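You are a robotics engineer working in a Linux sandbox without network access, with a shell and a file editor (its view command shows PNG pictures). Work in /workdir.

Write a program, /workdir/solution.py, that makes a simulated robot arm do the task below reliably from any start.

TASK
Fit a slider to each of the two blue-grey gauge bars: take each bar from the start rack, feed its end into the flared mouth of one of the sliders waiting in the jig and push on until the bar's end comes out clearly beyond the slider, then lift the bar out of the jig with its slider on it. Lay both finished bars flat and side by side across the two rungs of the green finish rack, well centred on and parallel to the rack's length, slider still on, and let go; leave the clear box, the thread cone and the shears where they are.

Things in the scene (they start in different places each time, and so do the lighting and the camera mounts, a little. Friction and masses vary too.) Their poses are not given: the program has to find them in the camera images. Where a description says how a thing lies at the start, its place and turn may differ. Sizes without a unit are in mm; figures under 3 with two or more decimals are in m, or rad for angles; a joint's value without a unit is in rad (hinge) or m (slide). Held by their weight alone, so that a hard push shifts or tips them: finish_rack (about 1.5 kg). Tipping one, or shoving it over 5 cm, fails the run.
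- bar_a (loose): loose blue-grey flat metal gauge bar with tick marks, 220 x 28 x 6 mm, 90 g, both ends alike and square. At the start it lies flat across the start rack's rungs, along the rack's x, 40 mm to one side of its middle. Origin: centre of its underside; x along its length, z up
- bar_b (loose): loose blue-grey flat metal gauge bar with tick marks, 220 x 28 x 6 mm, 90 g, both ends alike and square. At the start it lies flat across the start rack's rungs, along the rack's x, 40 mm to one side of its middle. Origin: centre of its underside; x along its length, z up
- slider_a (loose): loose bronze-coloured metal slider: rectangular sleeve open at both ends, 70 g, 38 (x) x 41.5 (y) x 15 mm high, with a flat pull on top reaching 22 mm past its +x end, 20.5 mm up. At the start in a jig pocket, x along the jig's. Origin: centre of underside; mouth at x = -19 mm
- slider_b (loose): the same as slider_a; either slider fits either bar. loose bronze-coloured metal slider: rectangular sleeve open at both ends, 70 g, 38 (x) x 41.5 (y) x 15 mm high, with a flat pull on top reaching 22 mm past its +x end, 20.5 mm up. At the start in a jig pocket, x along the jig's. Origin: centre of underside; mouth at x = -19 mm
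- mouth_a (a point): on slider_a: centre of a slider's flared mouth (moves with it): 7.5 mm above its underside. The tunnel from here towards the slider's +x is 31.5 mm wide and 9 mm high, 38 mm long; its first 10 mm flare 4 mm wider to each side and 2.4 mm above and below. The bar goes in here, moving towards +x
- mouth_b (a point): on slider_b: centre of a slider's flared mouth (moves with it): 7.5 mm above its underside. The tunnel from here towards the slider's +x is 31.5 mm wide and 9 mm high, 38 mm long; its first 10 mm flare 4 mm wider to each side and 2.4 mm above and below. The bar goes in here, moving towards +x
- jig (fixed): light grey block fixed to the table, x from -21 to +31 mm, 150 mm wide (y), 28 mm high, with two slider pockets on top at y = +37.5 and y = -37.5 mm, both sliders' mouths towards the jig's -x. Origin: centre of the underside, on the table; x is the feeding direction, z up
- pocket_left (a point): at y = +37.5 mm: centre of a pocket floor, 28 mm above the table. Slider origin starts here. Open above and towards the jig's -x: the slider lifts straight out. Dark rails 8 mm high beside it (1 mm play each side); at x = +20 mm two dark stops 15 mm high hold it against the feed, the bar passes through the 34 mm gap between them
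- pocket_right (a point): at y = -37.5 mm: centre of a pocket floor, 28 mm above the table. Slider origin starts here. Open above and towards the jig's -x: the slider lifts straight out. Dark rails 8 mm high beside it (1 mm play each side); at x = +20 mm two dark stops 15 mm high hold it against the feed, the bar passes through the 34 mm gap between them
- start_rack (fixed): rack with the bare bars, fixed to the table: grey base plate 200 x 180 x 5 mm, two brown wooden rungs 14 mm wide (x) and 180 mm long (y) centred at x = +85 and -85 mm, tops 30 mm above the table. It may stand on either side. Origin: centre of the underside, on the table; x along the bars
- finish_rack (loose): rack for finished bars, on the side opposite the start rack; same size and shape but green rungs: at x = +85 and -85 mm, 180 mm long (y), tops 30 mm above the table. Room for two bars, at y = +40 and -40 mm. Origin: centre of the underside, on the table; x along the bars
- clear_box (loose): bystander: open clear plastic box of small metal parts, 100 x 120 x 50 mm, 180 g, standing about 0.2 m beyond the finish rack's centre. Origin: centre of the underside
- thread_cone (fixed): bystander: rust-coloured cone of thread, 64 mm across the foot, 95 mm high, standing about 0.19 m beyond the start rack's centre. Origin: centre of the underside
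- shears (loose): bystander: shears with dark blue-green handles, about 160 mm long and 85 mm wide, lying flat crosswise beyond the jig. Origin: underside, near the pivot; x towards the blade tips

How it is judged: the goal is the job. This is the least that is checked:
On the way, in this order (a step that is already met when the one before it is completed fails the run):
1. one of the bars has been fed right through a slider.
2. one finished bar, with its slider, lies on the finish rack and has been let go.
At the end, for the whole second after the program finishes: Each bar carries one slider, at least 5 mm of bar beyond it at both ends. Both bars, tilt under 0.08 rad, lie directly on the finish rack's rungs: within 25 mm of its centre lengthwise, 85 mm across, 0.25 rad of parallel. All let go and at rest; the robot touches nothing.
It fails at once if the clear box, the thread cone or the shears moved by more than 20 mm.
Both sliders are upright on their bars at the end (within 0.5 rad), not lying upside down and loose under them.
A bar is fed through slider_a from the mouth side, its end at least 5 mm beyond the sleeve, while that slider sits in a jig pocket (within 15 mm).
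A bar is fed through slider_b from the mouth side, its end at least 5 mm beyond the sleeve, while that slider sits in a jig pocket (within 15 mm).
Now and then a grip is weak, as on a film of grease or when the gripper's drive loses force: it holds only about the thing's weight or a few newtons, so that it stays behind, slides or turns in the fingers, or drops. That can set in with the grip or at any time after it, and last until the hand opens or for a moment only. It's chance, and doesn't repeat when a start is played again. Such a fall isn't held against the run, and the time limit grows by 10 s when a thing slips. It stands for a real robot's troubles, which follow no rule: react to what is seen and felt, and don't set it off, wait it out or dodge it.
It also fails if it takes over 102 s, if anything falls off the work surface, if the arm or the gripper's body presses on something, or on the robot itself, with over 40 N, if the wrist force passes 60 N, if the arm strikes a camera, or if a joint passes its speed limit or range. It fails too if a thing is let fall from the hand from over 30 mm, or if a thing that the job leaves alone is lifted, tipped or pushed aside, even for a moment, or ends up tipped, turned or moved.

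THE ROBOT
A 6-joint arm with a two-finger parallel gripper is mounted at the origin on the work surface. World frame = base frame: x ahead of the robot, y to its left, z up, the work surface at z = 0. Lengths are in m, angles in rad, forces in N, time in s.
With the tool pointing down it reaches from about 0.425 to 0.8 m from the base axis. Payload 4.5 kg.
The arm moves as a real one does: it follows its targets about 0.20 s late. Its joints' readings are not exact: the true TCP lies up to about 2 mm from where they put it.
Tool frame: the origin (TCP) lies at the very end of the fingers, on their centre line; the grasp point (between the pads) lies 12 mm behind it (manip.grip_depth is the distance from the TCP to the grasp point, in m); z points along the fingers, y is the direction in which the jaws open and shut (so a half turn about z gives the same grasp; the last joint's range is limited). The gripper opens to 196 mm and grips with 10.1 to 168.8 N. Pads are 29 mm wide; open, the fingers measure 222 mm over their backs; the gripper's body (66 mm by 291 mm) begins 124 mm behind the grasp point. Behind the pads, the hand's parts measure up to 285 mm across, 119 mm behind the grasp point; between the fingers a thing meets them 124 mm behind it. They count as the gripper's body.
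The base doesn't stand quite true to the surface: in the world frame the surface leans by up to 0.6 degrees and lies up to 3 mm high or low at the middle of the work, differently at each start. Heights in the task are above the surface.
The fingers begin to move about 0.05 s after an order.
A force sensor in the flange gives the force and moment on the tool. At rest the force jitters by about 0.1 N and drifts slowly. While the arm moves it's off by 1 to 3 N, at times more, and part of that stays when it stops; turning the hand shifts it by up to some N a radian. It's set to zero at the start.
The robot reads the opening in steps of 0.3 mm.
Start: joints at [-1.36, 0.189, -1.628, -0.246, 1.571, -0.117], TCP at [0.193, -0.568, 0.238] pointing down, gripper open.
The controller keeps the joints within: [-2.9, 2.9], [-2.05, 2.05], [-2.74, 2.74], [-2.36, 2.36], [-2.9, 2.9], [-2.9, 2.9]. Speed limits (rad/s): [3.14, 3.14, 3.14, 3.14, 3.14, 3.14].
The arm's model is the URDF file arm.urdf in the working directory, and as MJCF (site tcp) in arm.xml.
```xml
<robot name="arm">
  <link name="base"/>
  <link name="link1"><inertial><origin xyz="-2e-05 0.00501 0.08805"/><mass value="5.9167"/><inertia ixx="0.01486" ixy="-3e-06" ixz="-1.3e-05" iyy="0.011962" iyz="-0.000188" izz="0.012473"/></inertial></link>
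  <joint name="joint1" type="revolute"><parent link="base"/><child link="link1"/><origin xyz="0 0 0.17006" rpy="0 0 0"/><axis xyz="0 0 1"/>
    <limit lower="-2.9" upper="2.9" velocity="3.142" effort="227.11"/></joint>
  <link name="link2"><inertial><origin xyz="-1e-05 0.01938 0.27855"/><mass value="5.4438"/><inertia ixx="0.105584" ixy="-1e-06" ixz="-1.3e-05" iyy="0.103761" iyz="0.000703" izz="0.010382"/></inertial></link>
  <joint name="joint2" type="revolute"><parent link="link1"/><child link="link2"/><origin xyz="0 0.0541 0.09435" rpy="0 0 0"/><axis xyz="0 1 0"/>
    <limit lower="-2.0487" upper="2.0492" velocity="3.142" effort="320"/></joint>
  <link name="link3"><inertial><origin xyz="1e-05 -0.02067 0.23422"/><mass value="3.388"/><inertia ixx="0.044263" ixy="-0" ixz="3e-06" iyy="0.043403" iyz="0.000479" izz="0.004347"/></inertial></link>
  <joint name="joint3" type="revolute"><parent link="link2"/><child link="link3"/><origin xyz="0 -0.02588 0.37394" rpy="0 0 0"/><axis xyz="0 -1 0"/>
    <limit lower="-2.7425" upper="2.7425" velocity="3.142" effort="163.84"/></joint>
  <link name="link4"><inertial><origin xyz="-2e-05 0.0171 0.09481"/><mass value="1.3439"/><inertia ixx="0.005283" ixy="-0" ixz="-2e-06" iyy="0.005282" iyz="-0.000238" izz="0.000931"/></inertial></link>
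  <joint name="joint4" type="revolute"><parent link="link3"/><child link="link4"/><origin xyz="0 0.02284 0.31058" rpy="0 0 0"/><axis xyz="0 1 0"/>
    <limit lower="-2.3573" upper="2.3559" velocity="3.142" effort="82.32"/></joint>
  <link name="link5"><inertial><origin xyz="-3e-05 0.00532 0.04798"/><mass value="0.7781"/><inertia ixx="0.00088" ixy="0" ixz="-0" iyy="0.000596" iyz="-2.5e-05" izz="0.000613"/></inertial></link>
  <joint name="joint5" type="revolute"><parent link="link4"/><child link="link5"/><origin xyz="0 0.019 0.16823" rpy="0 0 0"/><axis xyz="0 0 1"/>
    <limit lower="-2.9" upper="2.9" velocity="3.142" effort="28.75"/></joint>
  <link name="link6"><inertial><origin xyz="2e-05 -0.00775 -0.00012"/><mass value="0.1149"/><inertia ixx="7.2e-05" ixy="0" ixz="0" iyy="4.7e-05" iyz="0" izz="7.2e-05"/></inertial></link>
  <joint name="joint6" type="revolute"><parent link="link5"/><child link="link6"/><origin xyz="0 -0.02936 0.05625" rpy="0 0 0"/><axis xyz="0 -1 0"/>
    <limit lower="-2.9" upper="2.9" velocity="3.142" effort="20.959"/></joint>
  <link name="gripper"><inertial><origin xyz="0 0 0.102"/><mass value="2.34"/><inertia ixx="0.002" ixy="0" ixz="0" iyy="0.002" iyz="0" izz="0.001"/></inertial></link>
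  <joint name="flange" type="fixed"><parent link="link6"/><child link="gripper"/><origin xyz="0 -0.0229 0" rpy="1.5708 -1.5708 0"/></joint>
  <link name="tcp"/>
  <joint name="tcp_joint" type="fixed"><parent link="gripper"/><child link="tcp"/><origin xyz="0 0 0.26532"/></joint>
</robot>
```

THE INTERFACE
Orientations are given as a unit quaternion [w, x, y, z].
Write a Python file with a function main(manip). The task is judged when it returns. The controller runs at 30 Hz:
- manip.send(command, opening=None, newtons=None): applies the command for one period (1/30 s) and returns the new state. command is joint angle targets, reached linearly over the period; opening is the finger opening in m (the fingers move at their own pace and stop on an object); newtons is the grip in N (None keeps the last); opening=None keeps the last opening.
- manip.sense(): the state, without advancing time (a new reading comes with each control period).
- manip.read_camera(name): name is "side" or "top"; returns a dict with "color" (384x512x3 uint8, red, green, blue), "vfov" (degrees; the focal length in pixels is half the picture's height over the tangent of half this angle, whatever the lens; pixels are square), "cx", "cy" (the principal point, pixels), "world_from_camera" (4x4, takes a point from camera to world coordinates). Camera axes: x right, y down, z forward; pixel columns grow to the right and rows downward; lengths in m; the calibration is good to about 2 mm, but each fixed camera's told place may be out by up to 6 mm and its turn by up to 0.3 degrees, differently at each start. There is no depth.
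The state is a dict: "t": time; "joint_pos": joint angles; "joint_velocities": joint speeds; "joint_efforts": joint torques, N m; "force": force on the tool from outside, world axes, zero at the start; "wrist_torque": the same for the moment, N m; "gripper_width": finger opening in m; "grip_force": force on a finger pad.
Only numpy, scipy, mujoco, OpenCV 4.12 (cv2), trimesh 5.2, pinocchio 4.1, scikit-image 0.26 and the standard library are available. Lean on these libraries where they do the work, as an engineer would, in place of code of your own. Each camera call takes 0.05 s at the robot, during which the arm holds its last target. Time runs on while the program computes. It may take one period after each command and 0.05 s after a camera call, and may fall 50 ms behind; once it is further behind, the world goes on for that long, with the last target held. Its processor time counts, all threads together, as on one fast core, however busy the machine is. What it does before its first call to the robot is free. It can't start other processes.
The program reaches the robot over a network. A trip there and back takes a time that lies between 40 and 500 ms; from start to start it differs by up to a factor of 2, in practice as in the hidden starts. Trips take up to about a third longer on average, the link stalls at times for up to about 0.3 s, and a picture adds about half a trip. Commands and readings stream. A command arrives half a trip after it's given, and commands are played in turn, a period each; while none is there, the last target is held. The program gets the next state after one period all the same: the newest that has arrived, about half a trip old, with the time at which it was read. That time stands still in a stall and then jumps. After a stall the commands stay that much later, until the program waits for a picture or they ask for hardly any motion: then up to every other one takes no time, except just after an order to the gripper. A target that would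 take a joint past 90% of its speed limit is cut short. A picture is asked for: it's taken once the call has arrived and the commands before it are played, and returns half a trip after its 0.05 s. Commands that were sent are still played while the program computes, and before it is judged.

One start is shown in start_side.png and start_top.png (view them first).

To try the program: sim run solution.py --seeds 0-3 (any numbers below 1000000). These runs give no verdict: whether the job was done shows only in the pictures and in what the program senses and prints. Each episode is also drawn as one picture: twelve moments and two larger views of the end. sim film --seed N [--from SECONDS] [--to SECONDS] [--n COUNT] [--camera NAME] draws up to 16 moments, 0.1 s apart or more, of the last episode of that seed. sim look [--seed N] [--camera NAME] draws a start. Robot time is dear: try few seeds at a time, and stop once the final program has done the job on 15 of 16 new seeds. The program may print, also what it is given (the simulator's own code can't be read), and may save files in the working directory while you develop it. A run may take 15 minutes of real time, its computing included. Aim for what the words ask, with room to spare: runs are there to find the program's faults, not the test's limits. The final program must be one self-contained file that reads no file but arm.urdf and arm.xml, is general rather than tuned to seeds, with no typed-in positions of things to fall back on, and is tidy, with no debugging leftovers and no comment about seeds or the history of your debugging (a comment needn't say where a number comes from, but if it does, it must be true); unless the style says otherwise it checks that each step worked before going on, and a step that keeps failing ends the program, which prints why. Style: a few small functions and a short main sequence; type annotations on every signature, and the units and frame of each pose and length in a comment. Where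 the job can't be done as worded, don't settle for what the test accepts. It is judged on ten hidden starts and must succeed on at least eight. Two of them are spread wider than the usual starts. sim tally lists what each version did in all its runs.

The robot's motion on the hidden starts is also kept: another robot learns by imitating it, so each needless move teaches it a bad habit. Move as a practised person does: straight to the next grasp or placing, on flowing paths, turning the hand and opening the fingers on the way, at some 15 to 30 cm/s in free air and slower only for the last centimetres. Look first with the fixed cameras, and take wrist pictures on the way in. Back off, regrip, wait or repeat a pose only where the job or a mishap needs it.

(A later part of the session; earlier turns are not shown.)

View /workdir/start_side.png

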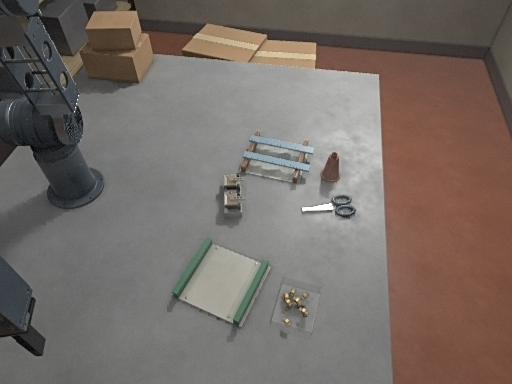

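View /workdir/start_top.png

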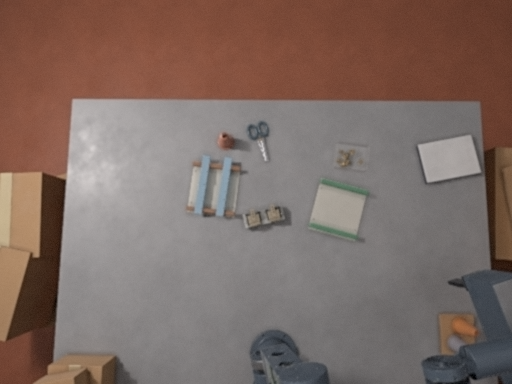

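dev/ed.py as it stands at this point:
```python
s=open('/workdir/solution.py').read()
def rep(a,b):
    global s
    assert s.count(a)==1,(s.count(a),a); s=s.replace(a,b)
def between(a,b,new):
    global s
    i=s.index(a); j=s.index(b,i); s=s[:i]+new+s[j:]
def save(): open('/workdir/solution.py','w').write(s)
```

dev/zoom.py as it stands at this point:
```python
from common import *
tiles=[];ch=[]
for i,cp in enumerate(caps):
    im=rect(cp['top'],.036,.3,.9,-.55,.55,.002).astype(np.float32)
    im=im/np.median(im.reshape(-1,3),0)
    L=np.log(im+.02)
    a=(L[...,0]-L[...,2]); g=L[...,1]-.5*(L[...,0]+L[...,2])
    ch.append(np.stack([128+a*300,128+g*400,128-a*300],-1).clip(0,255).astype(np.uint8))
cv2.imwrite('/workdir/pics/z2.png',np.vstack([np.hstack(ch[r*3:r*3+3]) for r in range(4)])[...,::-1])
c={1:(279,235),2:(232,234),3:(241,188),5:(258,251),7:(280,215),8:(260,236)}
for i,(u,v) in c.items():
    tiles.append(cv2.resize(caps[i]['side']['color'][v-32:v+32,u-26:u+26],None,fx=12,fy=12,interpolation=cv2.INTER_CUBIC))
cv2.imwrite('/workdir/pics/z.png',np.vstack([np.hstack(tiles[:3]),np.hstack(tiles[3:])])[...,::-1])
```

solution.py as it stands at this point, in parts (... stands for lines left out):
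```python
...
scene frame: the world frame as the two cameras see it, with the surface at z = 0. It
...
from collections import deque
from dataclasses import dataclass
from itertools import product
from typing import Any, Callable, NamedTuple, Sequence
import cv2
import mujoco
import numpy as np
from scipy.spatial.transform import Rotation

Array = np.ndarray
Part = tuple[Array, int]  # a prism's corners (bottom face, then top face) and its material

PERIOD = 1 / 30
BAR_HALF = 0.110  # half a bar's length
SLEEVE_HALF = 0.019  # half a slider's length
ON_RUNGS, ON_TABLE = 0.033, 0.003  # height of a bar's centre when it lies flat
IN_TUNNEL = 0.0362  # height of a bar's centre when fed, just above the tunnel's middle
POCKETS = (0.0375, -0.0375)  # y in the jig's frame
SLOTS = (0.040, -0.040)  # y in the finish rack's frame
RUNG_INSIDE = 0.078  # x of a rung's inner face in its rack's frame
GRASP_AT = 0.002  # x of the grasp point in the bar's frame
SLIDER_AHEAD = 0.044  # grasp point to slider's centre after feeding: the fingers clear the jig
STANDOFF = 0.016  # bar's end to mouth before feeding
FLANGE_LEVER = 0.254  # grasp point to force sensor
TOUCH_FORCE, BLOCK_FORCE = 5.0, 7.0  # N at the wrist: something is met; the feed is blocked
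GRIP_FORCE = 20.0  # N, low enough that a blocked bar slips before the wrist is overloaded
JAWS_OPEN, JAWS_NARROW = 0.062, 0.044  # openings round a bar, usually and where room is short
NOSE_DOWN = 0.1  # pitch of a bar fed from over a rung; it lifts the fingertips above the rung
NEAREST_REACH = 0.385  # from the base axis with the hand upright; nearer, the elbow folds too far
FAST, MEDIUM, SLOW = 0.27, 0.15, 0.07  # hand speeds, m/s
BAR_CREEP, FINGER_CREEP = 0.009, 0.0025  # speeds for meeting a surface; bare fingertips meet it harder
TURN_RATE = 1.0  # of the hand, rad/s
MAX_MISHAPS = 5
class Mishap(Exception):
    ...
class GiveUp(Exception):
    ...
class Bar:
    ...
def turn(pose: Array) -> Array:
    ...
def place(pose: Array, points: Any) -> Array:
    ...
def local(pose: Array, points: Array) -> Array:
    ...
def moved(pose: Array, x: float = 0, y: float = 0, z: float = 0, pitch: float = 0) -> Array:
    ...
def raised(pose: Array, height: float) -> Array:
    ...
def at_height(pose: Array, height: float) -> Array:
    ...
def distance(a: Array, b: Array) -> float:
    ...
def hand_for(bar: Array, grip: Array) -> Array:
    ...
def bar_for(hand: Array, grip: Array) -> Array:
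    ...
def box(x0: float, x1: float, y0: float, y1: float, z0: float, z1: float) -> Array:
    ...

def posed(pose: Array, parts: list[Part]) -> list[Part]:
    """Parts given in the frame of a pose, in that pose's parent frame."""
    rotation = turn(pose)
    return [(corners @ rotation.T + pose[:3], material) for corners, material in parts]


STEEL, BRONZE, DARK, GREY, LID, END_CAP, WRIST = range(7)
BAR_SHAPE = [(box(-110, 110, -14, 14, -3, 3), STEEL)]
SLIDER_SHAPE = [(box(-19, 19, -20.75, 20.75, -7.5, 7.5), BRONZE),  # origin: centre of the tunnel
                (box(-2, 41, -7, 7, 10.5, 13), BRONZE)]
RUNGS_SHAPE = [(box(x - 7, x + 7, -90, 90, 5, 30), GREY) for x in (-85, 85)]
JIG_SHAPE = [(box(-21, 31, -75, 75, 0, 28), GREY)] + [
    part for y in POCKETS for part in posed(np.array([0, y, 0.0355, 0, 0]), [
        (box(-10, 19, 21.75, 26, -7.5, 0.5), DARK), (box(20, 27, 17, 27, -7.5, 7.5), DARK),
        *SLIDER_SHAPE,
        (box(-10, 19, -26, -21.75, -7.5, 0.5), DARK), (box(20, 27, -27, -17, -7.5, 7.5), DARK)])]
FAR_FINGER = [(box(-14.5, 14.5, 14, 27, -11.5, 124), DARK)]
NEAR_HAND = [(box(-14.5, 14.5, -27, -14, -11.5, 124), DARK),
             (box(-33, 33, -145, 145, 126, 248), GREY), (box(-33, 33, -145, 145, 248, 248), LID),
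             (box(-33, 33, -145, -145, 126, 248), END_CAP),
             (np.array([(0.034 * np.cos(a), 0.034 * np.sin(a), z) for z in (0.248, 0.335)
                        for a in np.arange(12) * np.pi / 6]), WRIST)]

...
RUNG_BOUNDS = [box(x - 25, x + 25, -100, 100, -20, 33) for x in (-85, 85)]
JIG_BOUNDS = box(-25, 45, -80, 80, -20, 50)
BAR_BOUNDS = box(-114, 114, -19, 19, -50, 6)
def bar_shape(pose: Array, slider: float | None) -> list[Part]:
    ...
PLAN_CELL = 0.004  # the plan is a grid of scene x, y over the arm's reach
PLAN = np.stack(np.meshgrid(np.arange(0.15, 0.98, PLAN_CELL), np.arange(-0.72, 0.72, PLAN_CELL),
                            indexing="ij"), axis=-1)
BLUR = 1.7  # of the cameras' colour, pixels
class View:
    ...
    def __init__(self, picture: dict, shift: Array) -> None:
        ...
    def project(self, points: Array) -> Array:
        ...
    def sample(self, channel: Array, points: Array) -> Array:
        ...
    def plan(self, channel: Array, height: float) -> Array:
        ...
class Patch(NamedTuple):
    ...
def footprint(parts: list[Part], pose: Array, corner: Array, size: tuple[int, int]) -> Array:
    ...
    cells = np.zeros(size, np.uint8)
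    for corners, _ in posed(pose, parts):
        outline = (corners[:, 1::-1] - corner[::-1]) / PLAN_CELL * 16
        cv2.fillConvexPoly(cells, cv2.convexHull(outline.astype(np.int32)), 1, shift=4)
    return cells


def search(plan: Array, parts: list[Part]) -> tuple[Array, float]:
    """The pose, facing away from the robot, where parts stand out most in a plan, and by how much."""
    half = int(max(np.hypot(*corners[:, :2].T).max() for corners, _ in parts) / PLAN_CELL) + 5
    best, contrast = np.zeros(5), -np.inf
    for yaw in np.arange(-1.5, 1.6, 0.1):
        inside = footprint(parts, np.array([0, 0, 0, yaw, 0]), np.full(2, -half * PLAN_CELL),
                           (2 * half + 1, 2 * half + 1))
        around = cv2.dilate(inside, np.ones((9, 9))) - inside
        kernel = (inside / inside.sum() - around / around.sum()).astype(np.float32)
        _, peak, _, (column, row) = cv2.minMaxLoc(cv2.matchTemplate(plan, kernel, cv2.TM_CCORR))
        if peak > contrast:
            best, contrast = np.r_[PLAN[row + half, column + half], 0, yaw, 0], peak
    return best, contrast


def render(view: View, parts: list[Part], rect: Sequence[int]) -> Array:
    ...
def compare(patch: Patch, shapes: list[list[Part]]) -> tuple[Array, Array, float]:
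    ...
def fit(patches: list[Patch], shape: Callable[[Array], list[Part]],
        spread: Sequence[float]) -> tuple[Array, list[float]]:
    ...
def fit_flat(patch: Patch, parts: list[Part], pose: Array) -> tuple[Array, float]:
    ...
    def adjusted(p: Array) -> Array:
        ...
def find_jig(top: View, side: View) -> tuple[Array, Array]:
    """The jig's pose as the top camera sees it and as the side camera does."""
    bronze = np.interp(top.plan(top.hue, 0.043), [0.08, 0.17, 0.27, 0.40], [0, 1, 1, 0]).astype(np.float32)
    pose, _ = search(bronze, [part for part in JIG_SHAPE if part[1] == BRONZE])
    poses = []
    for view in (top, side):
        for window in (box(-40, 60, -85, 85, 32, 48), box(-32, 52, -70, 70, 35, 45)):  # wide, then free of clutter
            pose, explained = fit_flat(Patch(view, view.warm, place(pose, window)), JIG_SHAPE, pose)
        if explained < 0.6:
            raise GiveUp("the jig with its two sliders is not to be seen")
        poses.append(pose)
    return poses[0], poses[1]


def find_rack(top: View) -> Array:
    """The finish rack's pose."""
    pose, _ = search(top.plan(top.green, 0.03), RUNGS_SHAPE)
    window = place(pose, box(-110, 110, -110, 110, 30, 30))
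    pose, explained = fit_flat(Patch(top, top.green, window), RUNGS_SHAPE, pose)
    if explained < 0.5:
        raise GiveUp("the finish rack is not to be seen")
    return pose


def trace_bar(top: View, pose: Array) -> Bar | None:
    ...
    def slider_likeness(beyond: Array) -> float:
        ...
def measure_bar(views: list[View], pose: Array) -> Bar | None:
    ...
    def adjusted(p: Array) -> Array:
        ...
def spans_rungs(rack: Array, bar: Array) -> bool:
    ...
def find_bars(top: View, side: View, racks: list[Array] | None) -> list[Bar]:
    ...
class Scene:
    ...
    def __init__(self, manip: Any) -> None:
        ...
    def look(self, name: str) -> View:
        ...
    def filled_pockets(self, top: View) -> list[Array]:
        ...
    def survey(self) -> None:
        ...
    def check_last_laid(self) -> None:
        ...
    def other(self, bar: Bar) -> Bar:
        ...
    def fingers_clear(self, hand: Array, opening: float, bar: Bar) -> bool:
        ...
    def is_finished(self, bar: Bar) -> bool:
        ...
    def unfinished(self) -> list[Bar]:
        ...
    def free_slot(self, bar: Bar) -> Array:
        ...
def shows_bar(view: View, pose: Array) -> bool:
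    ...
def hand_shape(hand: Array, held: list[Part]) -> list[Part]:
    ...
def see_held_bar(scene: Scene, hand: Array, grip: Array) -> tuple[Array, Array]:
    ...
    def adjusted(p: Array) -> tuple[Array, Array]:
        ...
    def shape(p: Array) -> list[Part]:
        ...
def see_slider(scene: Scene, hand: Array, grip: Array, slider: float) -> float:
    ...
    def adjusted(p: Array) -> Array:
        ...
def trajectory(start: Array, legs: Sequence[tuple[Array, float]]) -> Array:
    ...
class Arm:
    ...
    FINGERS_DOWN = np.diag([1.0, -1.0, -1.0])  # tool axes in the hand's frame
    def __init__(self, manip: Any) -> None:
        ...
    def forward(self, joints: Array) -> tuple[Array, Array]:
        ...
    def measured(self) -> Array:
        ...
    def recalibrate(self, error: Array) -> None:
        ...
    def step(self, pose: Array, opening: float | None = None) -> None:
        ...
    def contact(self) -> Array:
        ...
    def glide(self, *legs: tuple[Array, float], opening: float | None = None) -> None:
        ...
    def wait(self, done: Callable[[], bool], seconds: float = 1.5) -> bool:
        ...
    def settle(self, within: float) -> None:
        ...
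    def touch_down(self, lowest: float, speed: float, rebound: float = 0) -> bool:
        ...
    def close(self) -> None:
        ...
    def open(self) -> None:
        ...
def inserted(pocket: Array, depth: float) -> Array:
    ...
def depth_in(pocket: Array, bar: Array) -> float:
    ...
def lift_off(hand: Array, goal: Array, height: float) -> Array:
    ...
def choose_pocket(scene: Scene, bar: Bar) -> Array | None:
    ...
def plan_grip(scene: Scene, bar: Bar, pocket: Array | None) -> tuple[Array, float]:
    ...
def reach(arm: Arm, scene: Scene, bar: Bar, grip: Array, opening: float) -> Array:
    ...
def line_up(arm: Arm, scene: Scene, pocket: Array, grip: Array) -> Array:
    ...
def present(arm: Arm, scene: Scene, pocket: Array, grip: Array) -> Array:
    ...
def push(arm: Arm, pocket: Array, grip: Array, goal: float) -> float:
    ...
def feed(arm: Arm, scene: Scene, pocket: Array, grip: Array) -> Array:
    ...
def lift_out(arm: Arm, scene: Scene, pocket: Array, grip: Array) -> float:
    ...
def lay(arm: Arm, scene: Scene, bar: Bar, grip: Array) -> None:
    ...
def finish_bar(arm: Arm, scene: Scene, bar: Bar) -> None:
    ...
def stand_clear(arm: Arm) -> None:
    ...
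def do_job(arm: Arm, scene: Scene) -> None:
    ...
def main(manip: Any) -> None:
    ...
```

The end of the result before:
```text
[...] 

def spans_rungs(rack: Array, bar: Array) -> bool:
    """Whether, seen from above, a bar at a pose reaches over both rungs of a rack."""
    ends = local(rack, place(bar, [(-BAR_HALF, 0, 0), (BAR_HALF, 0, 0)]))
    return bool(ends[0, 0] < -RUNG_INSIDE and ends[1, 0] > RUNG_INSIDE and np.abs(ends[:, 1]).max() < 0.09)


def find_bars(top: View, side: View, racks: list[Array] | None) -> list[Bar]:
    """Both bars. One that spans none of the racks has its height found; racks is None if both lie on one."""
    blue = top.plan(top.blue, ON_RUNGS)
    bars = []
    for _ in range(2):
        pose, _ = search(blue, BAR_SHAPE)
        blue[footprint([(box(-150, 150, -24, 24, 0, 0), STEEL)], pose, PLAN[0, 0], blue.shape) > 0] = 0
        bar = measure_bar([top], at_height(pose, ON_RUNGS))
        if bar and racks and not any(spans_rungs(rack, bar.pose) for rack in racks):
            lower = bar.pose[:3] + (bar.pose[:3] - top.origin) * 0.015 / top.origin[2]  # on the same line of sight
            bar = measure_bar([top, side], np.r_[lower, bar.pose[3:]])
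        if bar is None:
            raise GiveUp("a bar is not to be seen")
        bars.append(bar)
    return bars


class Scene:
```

```bash
cd /workdir/dev; python - <<'E'
from ed import *
import ed
rep("parts: list[Part]) -> tuple[Array, float]:\n    \"\"\"The pose, facing away from the robot, where parts stand out most in a plan, and by how much.","parts: list[Part]) -> Array:\n    \"\"\"The pose, facing away from the robot, where parts stand out most from their surround in a plan.")
rep("    return best, contrast\n","    return best\n")
ed.s=ed.s.replace("pose, _ = search(","pose = search(")
rep("STEEL, BRONZE, DARK,","# Each shape is in its thing's own frame; the jig's and a rack's origin is on the surface, at its centre.\nSTEEL, BRONZE, DARK,")
rep("surface, at its centre.","surface.")
rep("FAR_FINGER = [(box(-14.5, 14.5, 14, 27, -11.5, 124), DARK)]","FAR_FINGER = [(box(-14.5, 14.5, 14, 27, -11.5, 124), DARK)]  # far and near: from the side camera")
rep("WRIST)]\n\n\n# Bounds","WRIST)]\n\n# Bounds")
rep("PERIOD = 1 / 30\n","PERIOD = 1 / 30  # of the controller\n")
save()
E
cd ..; sim run solution.py --seeds 1000-1007
```

```text
seed 1000: ran (36.98 s, 0.12 s of it while the program computed)
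  peaks (forces smoothed over 0.04 s; joint_speed as a share of its limit): {'wrist_N': 21.72, 'joint_speed': 0.18}
  printed:
    Both bars lie on the finish rack with their sliders on.
seed 1001: ran (36.73 s, 0.19 s of it while the program computed)
  peaks (forces smoothed over 0.04 s; joint_speed as a share of its limit): {'wrist_N': 18.72, 'joint_speed': 0.25}
  printed:
    Both bars lie on the finish rack with their sliders on.
seed 1002: ran (34.1 s, 0.38 s of it while the program computed)
  peaks (forces smoothed over 0.04 s; joint_speed as a share of its limit): {'wrist_N': 18.79, 'joint_speed': 0.28}
  printed:
    Both bars lie on the finish rack with their sliders on.
seed 1003: ran (33.2 s, 0.17 s of it while the program computed)
  peaks (forces smoothed over 0.04 s; joint_speed as a share of its limit): {'wrist_N': 13.47, 'joint_speed': 0.31}
  printed:
    Both bars lie on the finish rack with their sliders on.
seed 1004: ran (37.25 s, 0.17 s of it while the program computed)
  peaks (forces smoothed over 0.04 s; joint_speed as a share of its limit): {'wrist_N': 14.84, 'joint_speed': 0.19}
  printed:
    Both bars lie on the finish rack with their sliders on.
seed 1005: ran (34.68 s, 0.13 s of it while the program computed)
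  peaks (forces smoothed over 0.04 s; joint_speed as a share of its limit): {'wrist_N': 12.46, 'joint_speed': 0.21}
  printed:
    Both bars lie on the finish rack with their sliders on.
seed 1006: ran (32.33 s, 0.25 s of it while the program computed)
  peaks (forces smoothed over 0.04 s; joint_speed as a share of its limit): {'wrist_N': 10.22, 'joint_speed': 0.15}
  printed:
    Both bars lie on the finish rack with their sliders on.
seed 1007: ran (33.77 s, 0.24 s of it while the program computed)
  peaks (forces smoothed over 0.04 s; joint_speed as a share of its limit): {'wrist_N': 15.78, 'joint_speed': 0.31}
  printed:
    Both bars lie on the finish rack with their sliders on.
seed 1000 drawn, picture: /workdir/pics/film_47_1000.png
seed 1001 drawn, picture: /workdir/pics/film_47_1001.png
seed 1002 drawn, picture: /workdir/pics/film_47_1002.png
seed 1003 drawn, picture: /workdir/pics/film_47_1003.png
seed 1004 drawn, picture: /workdir/pics/film_47_1004.png
seed 1005 drawn, picture: /workdir/pics/film_47_1005.png
seed 1006 drawn, picture: /workdir/pics/film_47_1006.png
seed 1007 drawn, picture: /workdir/pics/film_47_1007.png
8 run
```

```bash
cd /workdir; sim run solution.py --seeds 1008-1015 | grep -v "printed:"; python - <<'E'
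import cv2,glob,numpy as np
T=[]
for s in range(1000,1016):
    im=cv2.imread(glob.glob(f'pics/film_*_{s}.png')[0])[675:,600:][60:450,150:470]
    t=cv2.resize(im,None,fx=1.5,fy=1.5,interpolation=cv2.INTER_CUBIC); cv2.putText(t,str(s),(5,25),0,.8,(0,255,255),2); T.append(t)
cv2.imwrite('pics/z.png',np.vstack([np.hstack(T[i:i+4]) for i in (0,4)])); cv2.imwrite('pics/z2.png',np.vstack([np.hstack(T[i:i+4]) for i in (8,12)]))
E
```

View /workdir/pics/z.png

View /workdir/pics/z2.png

```text
seed 1008: ran (33.56 s, 0.19 s of it while the program computed)
  peaks (forces smoothed over 0.04 s; joint_speed as a share of its limit): {'wrist_N': 12.65, 'joint_speed': 0.25}
    Both bars lie on the finish rack with their sliders on.
seed 1009: ran (36.88 s, 0.12 s of it while the program computed)
  peaks (forces smoothed over 0.04 s; joint_speed as a share of its limit): {'wrist_N': 14.14, 'joint_speed': 0.2}
    Both bars lie on the finish rack with their sliders on.
seed 1010: ran (35.23 s, 0.18 s of it while the program computed)
  peaks (forces smoothed over 0.04 s; joint_speed as a share of its limit): {'wrist_N': 14.92, 'joint_speed': 0.28}
    Both bars lie on the finish rack with their sliders on.
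seed 1011: ran (38.43 s, 0.29 s of it while the program computed)
  peaks (forces smoothed over 0.04 s; joint_speed as a share of its limit): {'wrist_N': 14.3, 'joint_speed': 0.26}
    18.7 s: the bar has slipped out of the fingers
    Both bars lie on the finish rack with their sliders on.
seed 1012: ran (36.82 s, 0.42 s of it while the program computed)
  peaks (forces smoothed over 0.04 s; joint_speed as a share of its limit): {'wrist_N': 17.31, 'joint_speed': 0.23}
    Both bars lie on the finish rack with their sliders on.
seed 1013: ran (36.98 s, 0.24 s of it while the program computed)
  peaks (forces smoothed over 0.04 s; joint_speed as a share of its limit): {'wrist_N': 11.01, 'joint_speed': 0.24}
    Both bars lie on the finish rack with their sliders on.
seed 1014: ran (41.13 s, 0.38 s of it while the program computed)
  peaks (forces smoothed over 0.04 s; joint_speed as a share of its limit): {'wrist_N': 15.74, 'joint_speed': 0.21}
    4.4 s: the bar has slipped out of the fingers
    Both bars lie on the finish rack with their sliders on.
seed 1015: ran (34.36 s, 0.23 s of it while the program computed)
  peaks (forces smoothed over 0.04 s; joint_speed as a share of its limit): {'wrist_N': 13.13, 'joint_speed': 0.24}
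    Both bars lie on the finish rack with their sliders on.
seed 1008 drawn, picture: /workdir/pics/film_55_1008.png
seed 1009 drawn, picture: /workdir/pics/film_55_1009.png
seed 1010 drawn, picture: /workdir/pics/film_55_1010.png
seed 1011 drawn, picture: /workdir/pics/film_55_1011.png
seed 1012 drawn, picture: /workdir/pics/film_55_1012.png
seed 1013 drawn, picture: /workdir/pics/film_55_1013.png
seed 1014 drawn, picture: /workdir/pics/film_55_1014.png
seed 1015 drawn, picture: /workdir/pics/film_55_1015.png
8 run
```

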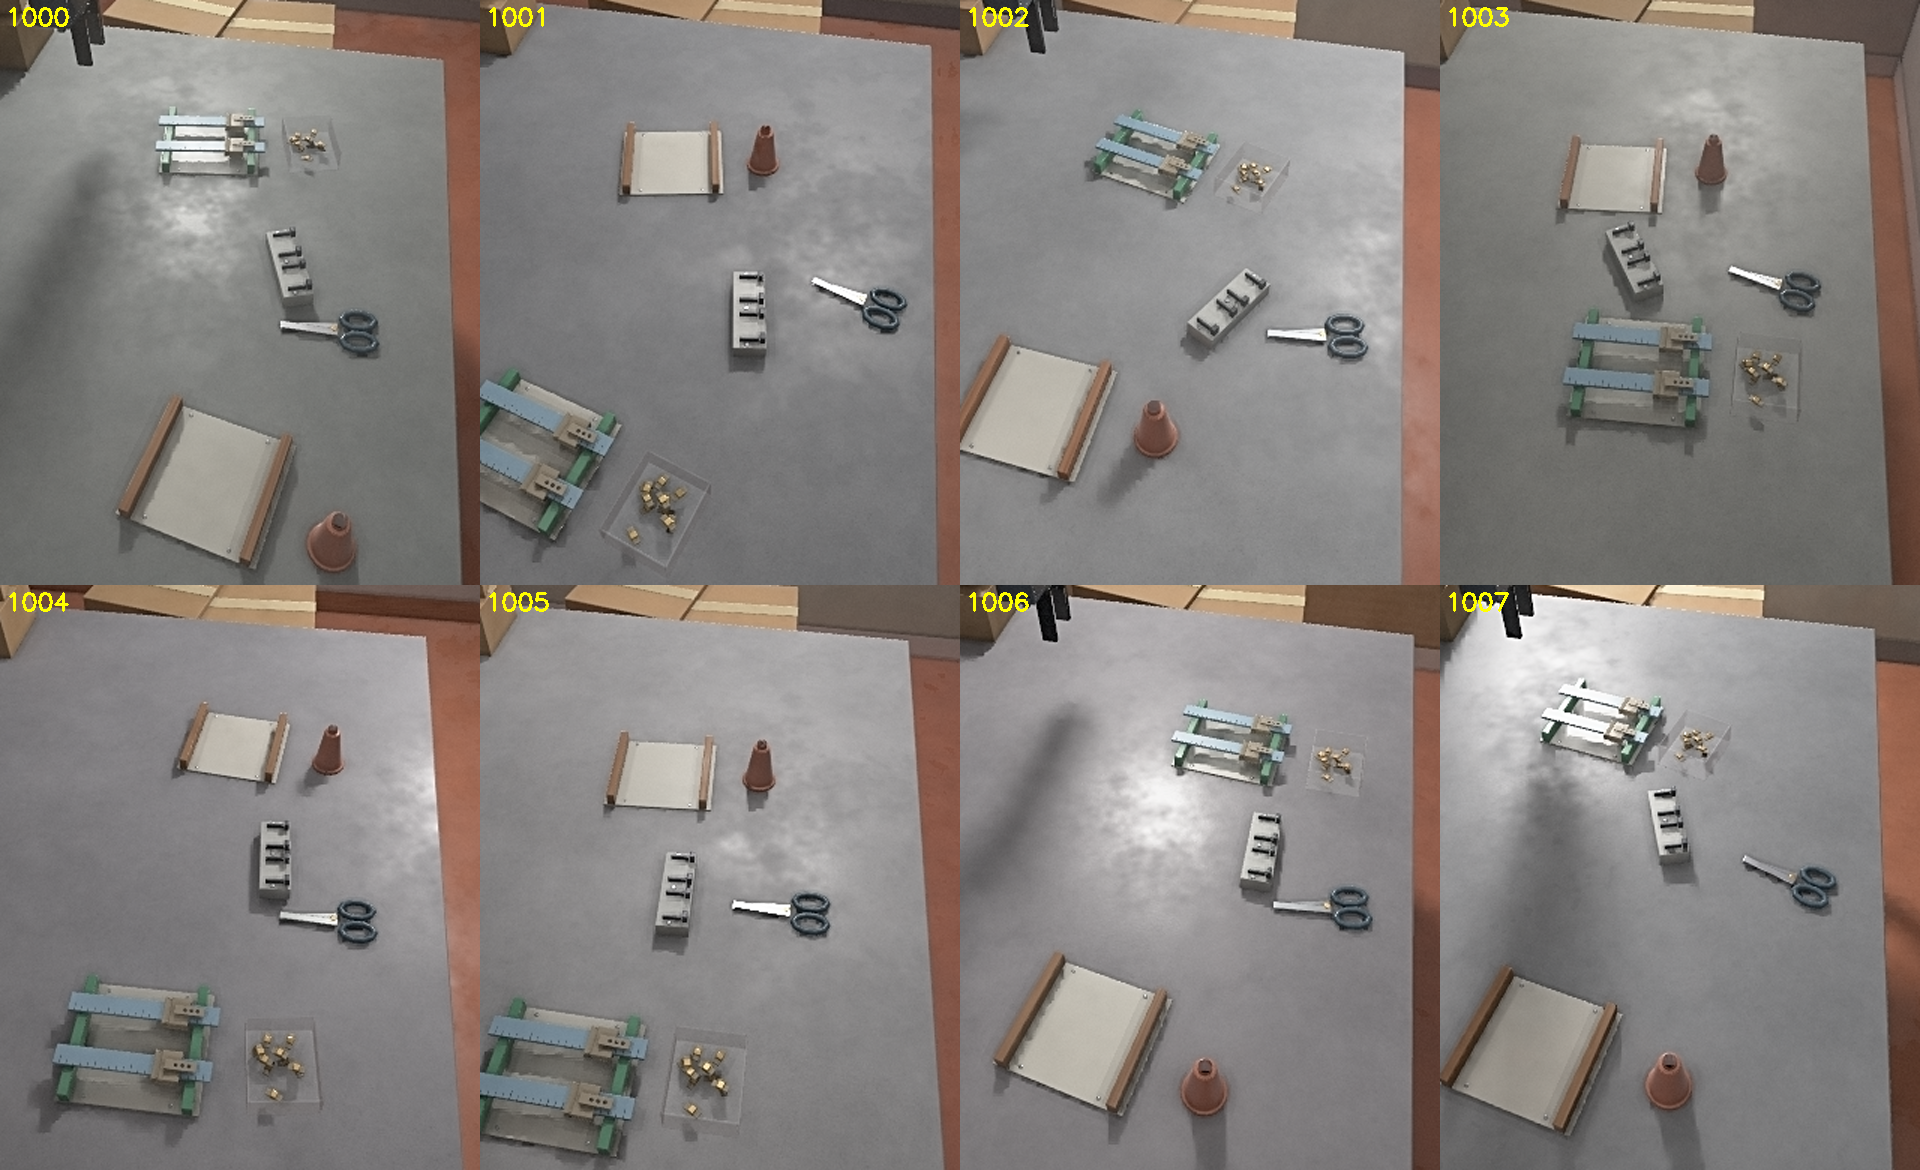

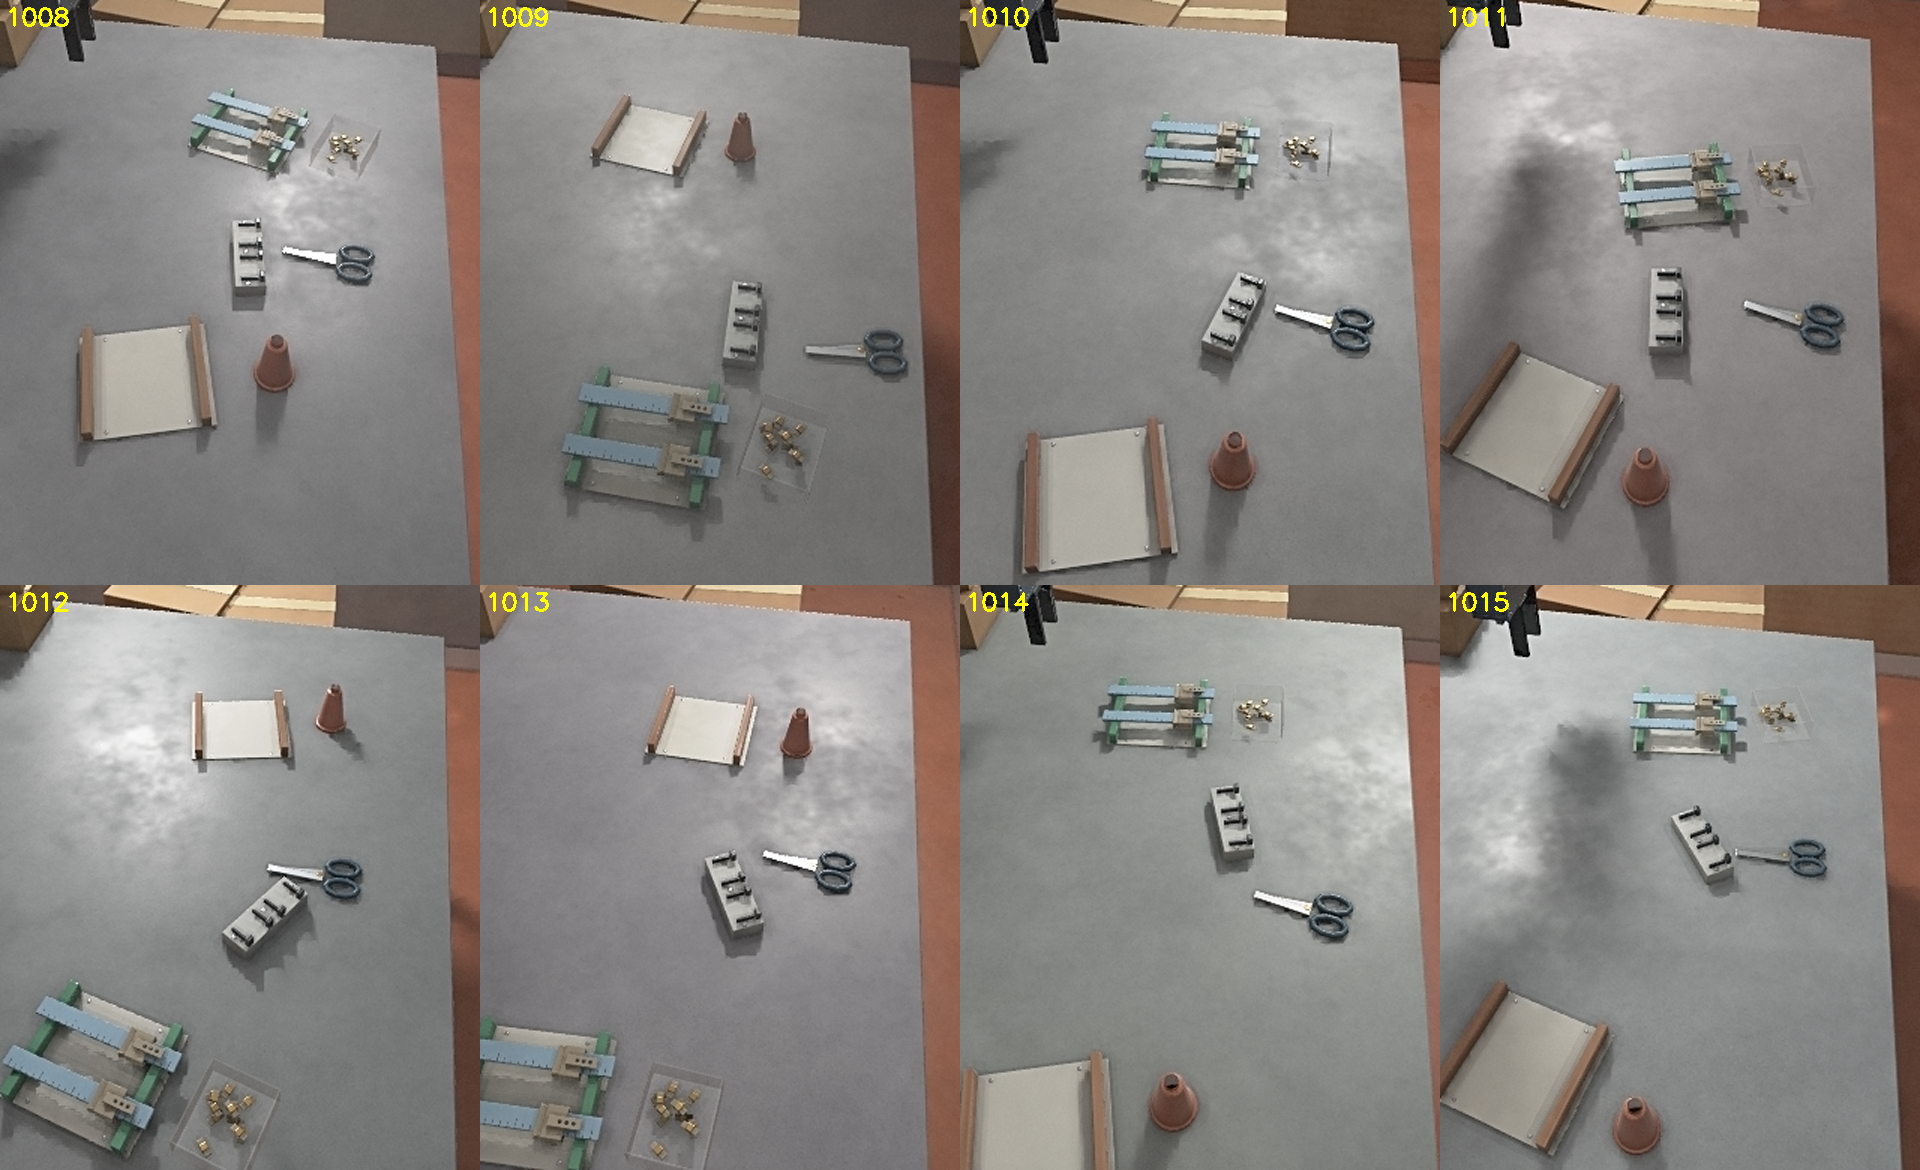

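```bash
cd /workdir; a=$(sim film --seed 1011 --from 17.9 --to 19.4 --n 8 | awk '{print $2}'); b=$(sim film --seed 1014 --from 3.6 --to 5.1 --n 8| awk '{print $2}'); python -c "
import cv2,numpy as np
cv2.imwrite('pics/z.png',np.vstack([cv2.imread('$a'),cv2.imread('$b')]))"; sim tally | cut -c1-220 | tail -40; grep -n -i -e seed -e DEV -e debug solution.py; wc -l solution.py
```

View /workdir/pics/z.png

```text
versions 1-2: 13 runs
version 3, dev/exp1.py: 1 runs, on seeds 2; peak wrist force 14 N, highest fall 0 mm, largest shift of a thing to be left alone 0 mm
version 4, dev/logged.py: 2 runs, on seeds 2-3; peak wrist force 23 N, highest fall 0 mm, largest shift of a thing to be left alone 0 mm
version 5, dev/logged.py: 4 runs, on seeds 0-1,4-5; peak wrist force 15 N, highest fall 1 mm, largest shift of a thing to be left alone 0 mm
version 6, dev/logged.py: 6 runs, on seeds 6-11; peak wrist force 60 N, highest fall 0 mm, largest shift of a thing to be left alone 0 mm
version 7, dev/logged.py: 1 runs, on seeds 11; peak wrist force 12 N, highest fall 0 mm, largest shift of a thing to be left alone 0 mm
version 8, dev/logged.py: 4 runs, on seeds 106,113,137,188; peak wrist force 17 N, highest fall 0 mm, largest shift of a thing to be left alone 0 mm
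version 9, dev/logged.py: 1 runs, on seeds 4; peak wrist force 61 N, highest fall 0 mm, largest shift of a thing to be left alone 0 mm
version 10, dev/logged.py: 1 runs, on seeds 7; peak wrist force 22 N, highest fall 0 mm, largest shift of a thing to be left alone 0 mm
version 11, dev/logged.py: 1 runs, on seeds 4; peak wrist force 20 N, highest fall 8 mm, largest shift of a thing to be left alone 0 mm
version 12, dev/logged.py: 1 runs, on seeds 7; peak wrist force 24 N, highest fall 0 mm, largest shift of a thing to be left alone 0 mm
version 13, dev/logged.py: 4 runs, on seeds 105,121,134,164; peak wrist force 20 N, highest fall 2 mm, largest shift of a thing to be left alone 0 mm
version 14, solution.py as it stands: 16 runs, on seeds 1000-1015; peak wrist force 22 N, highest fall 0 mm, largest shift of a thing to be left alone 0 mm
871 solution.py
```

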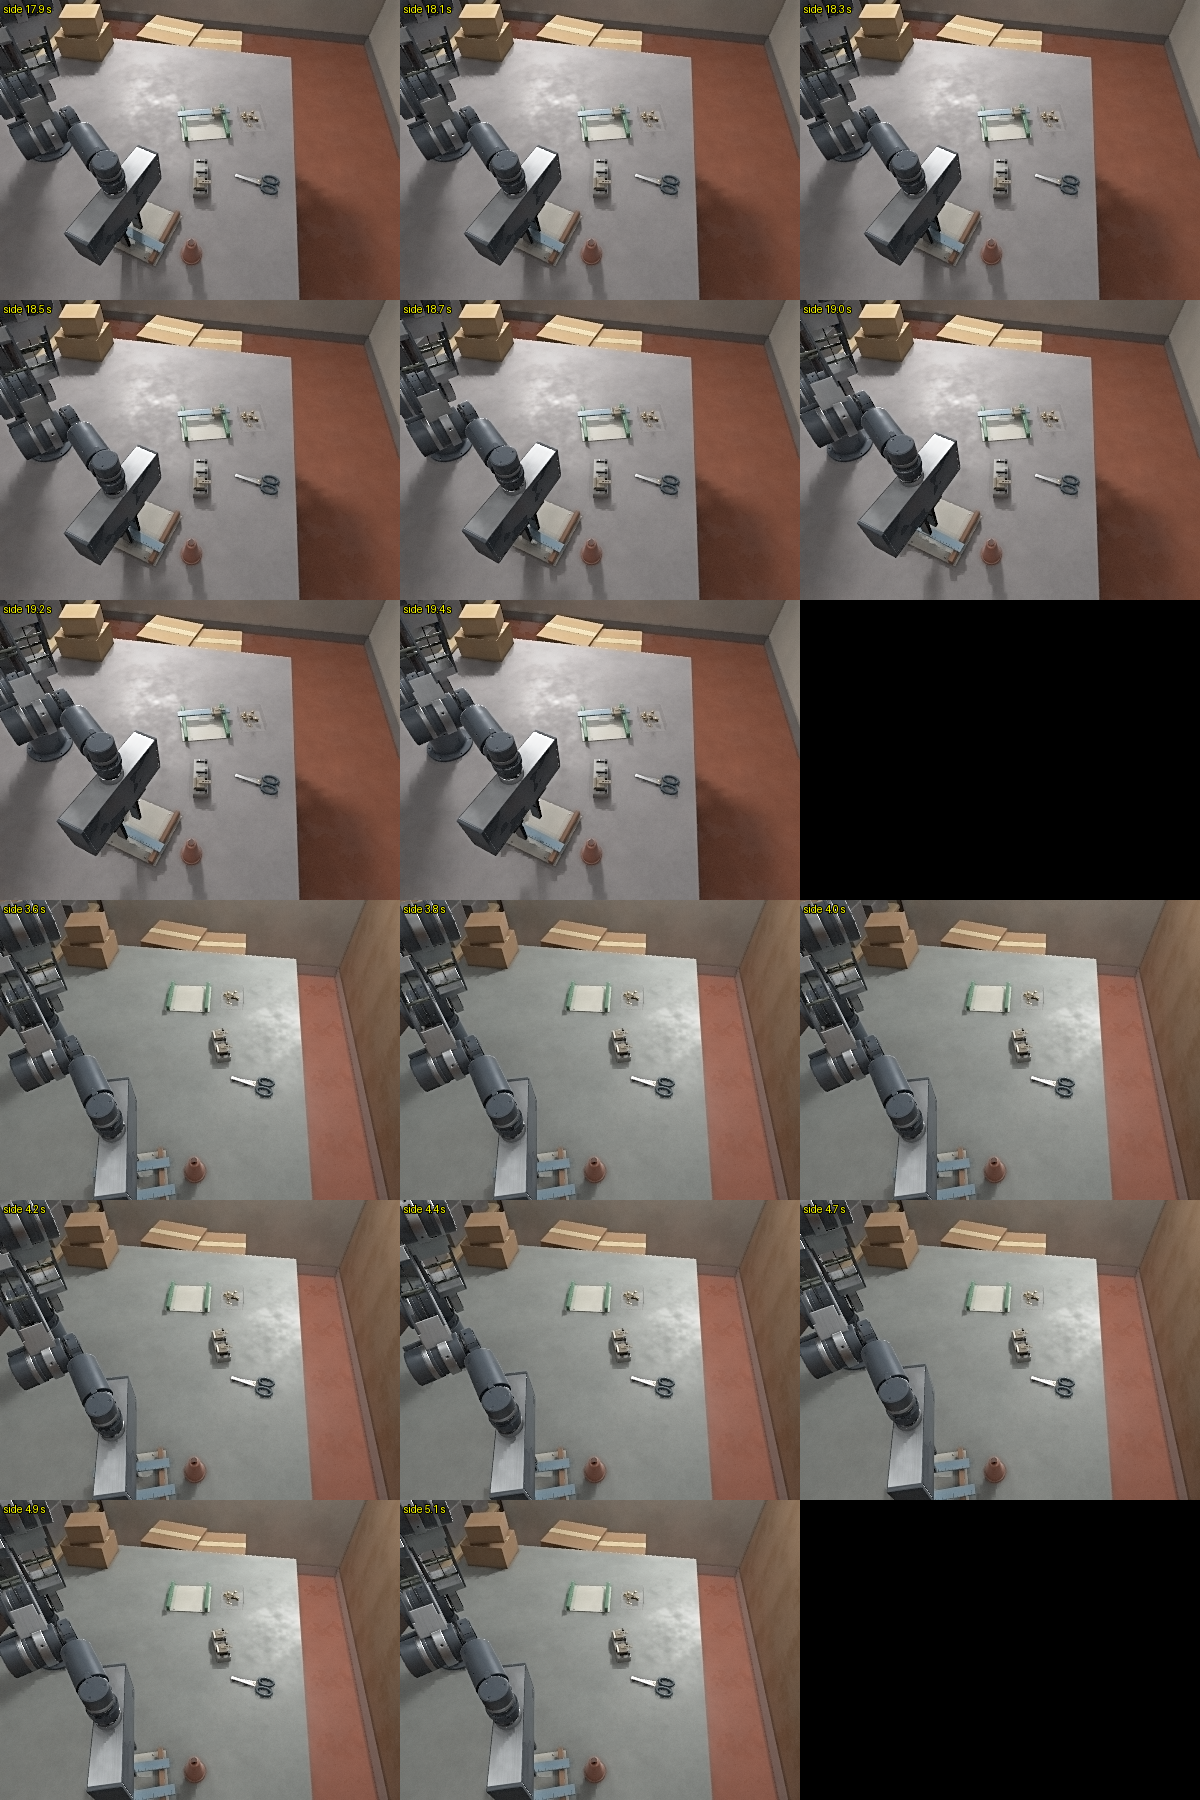

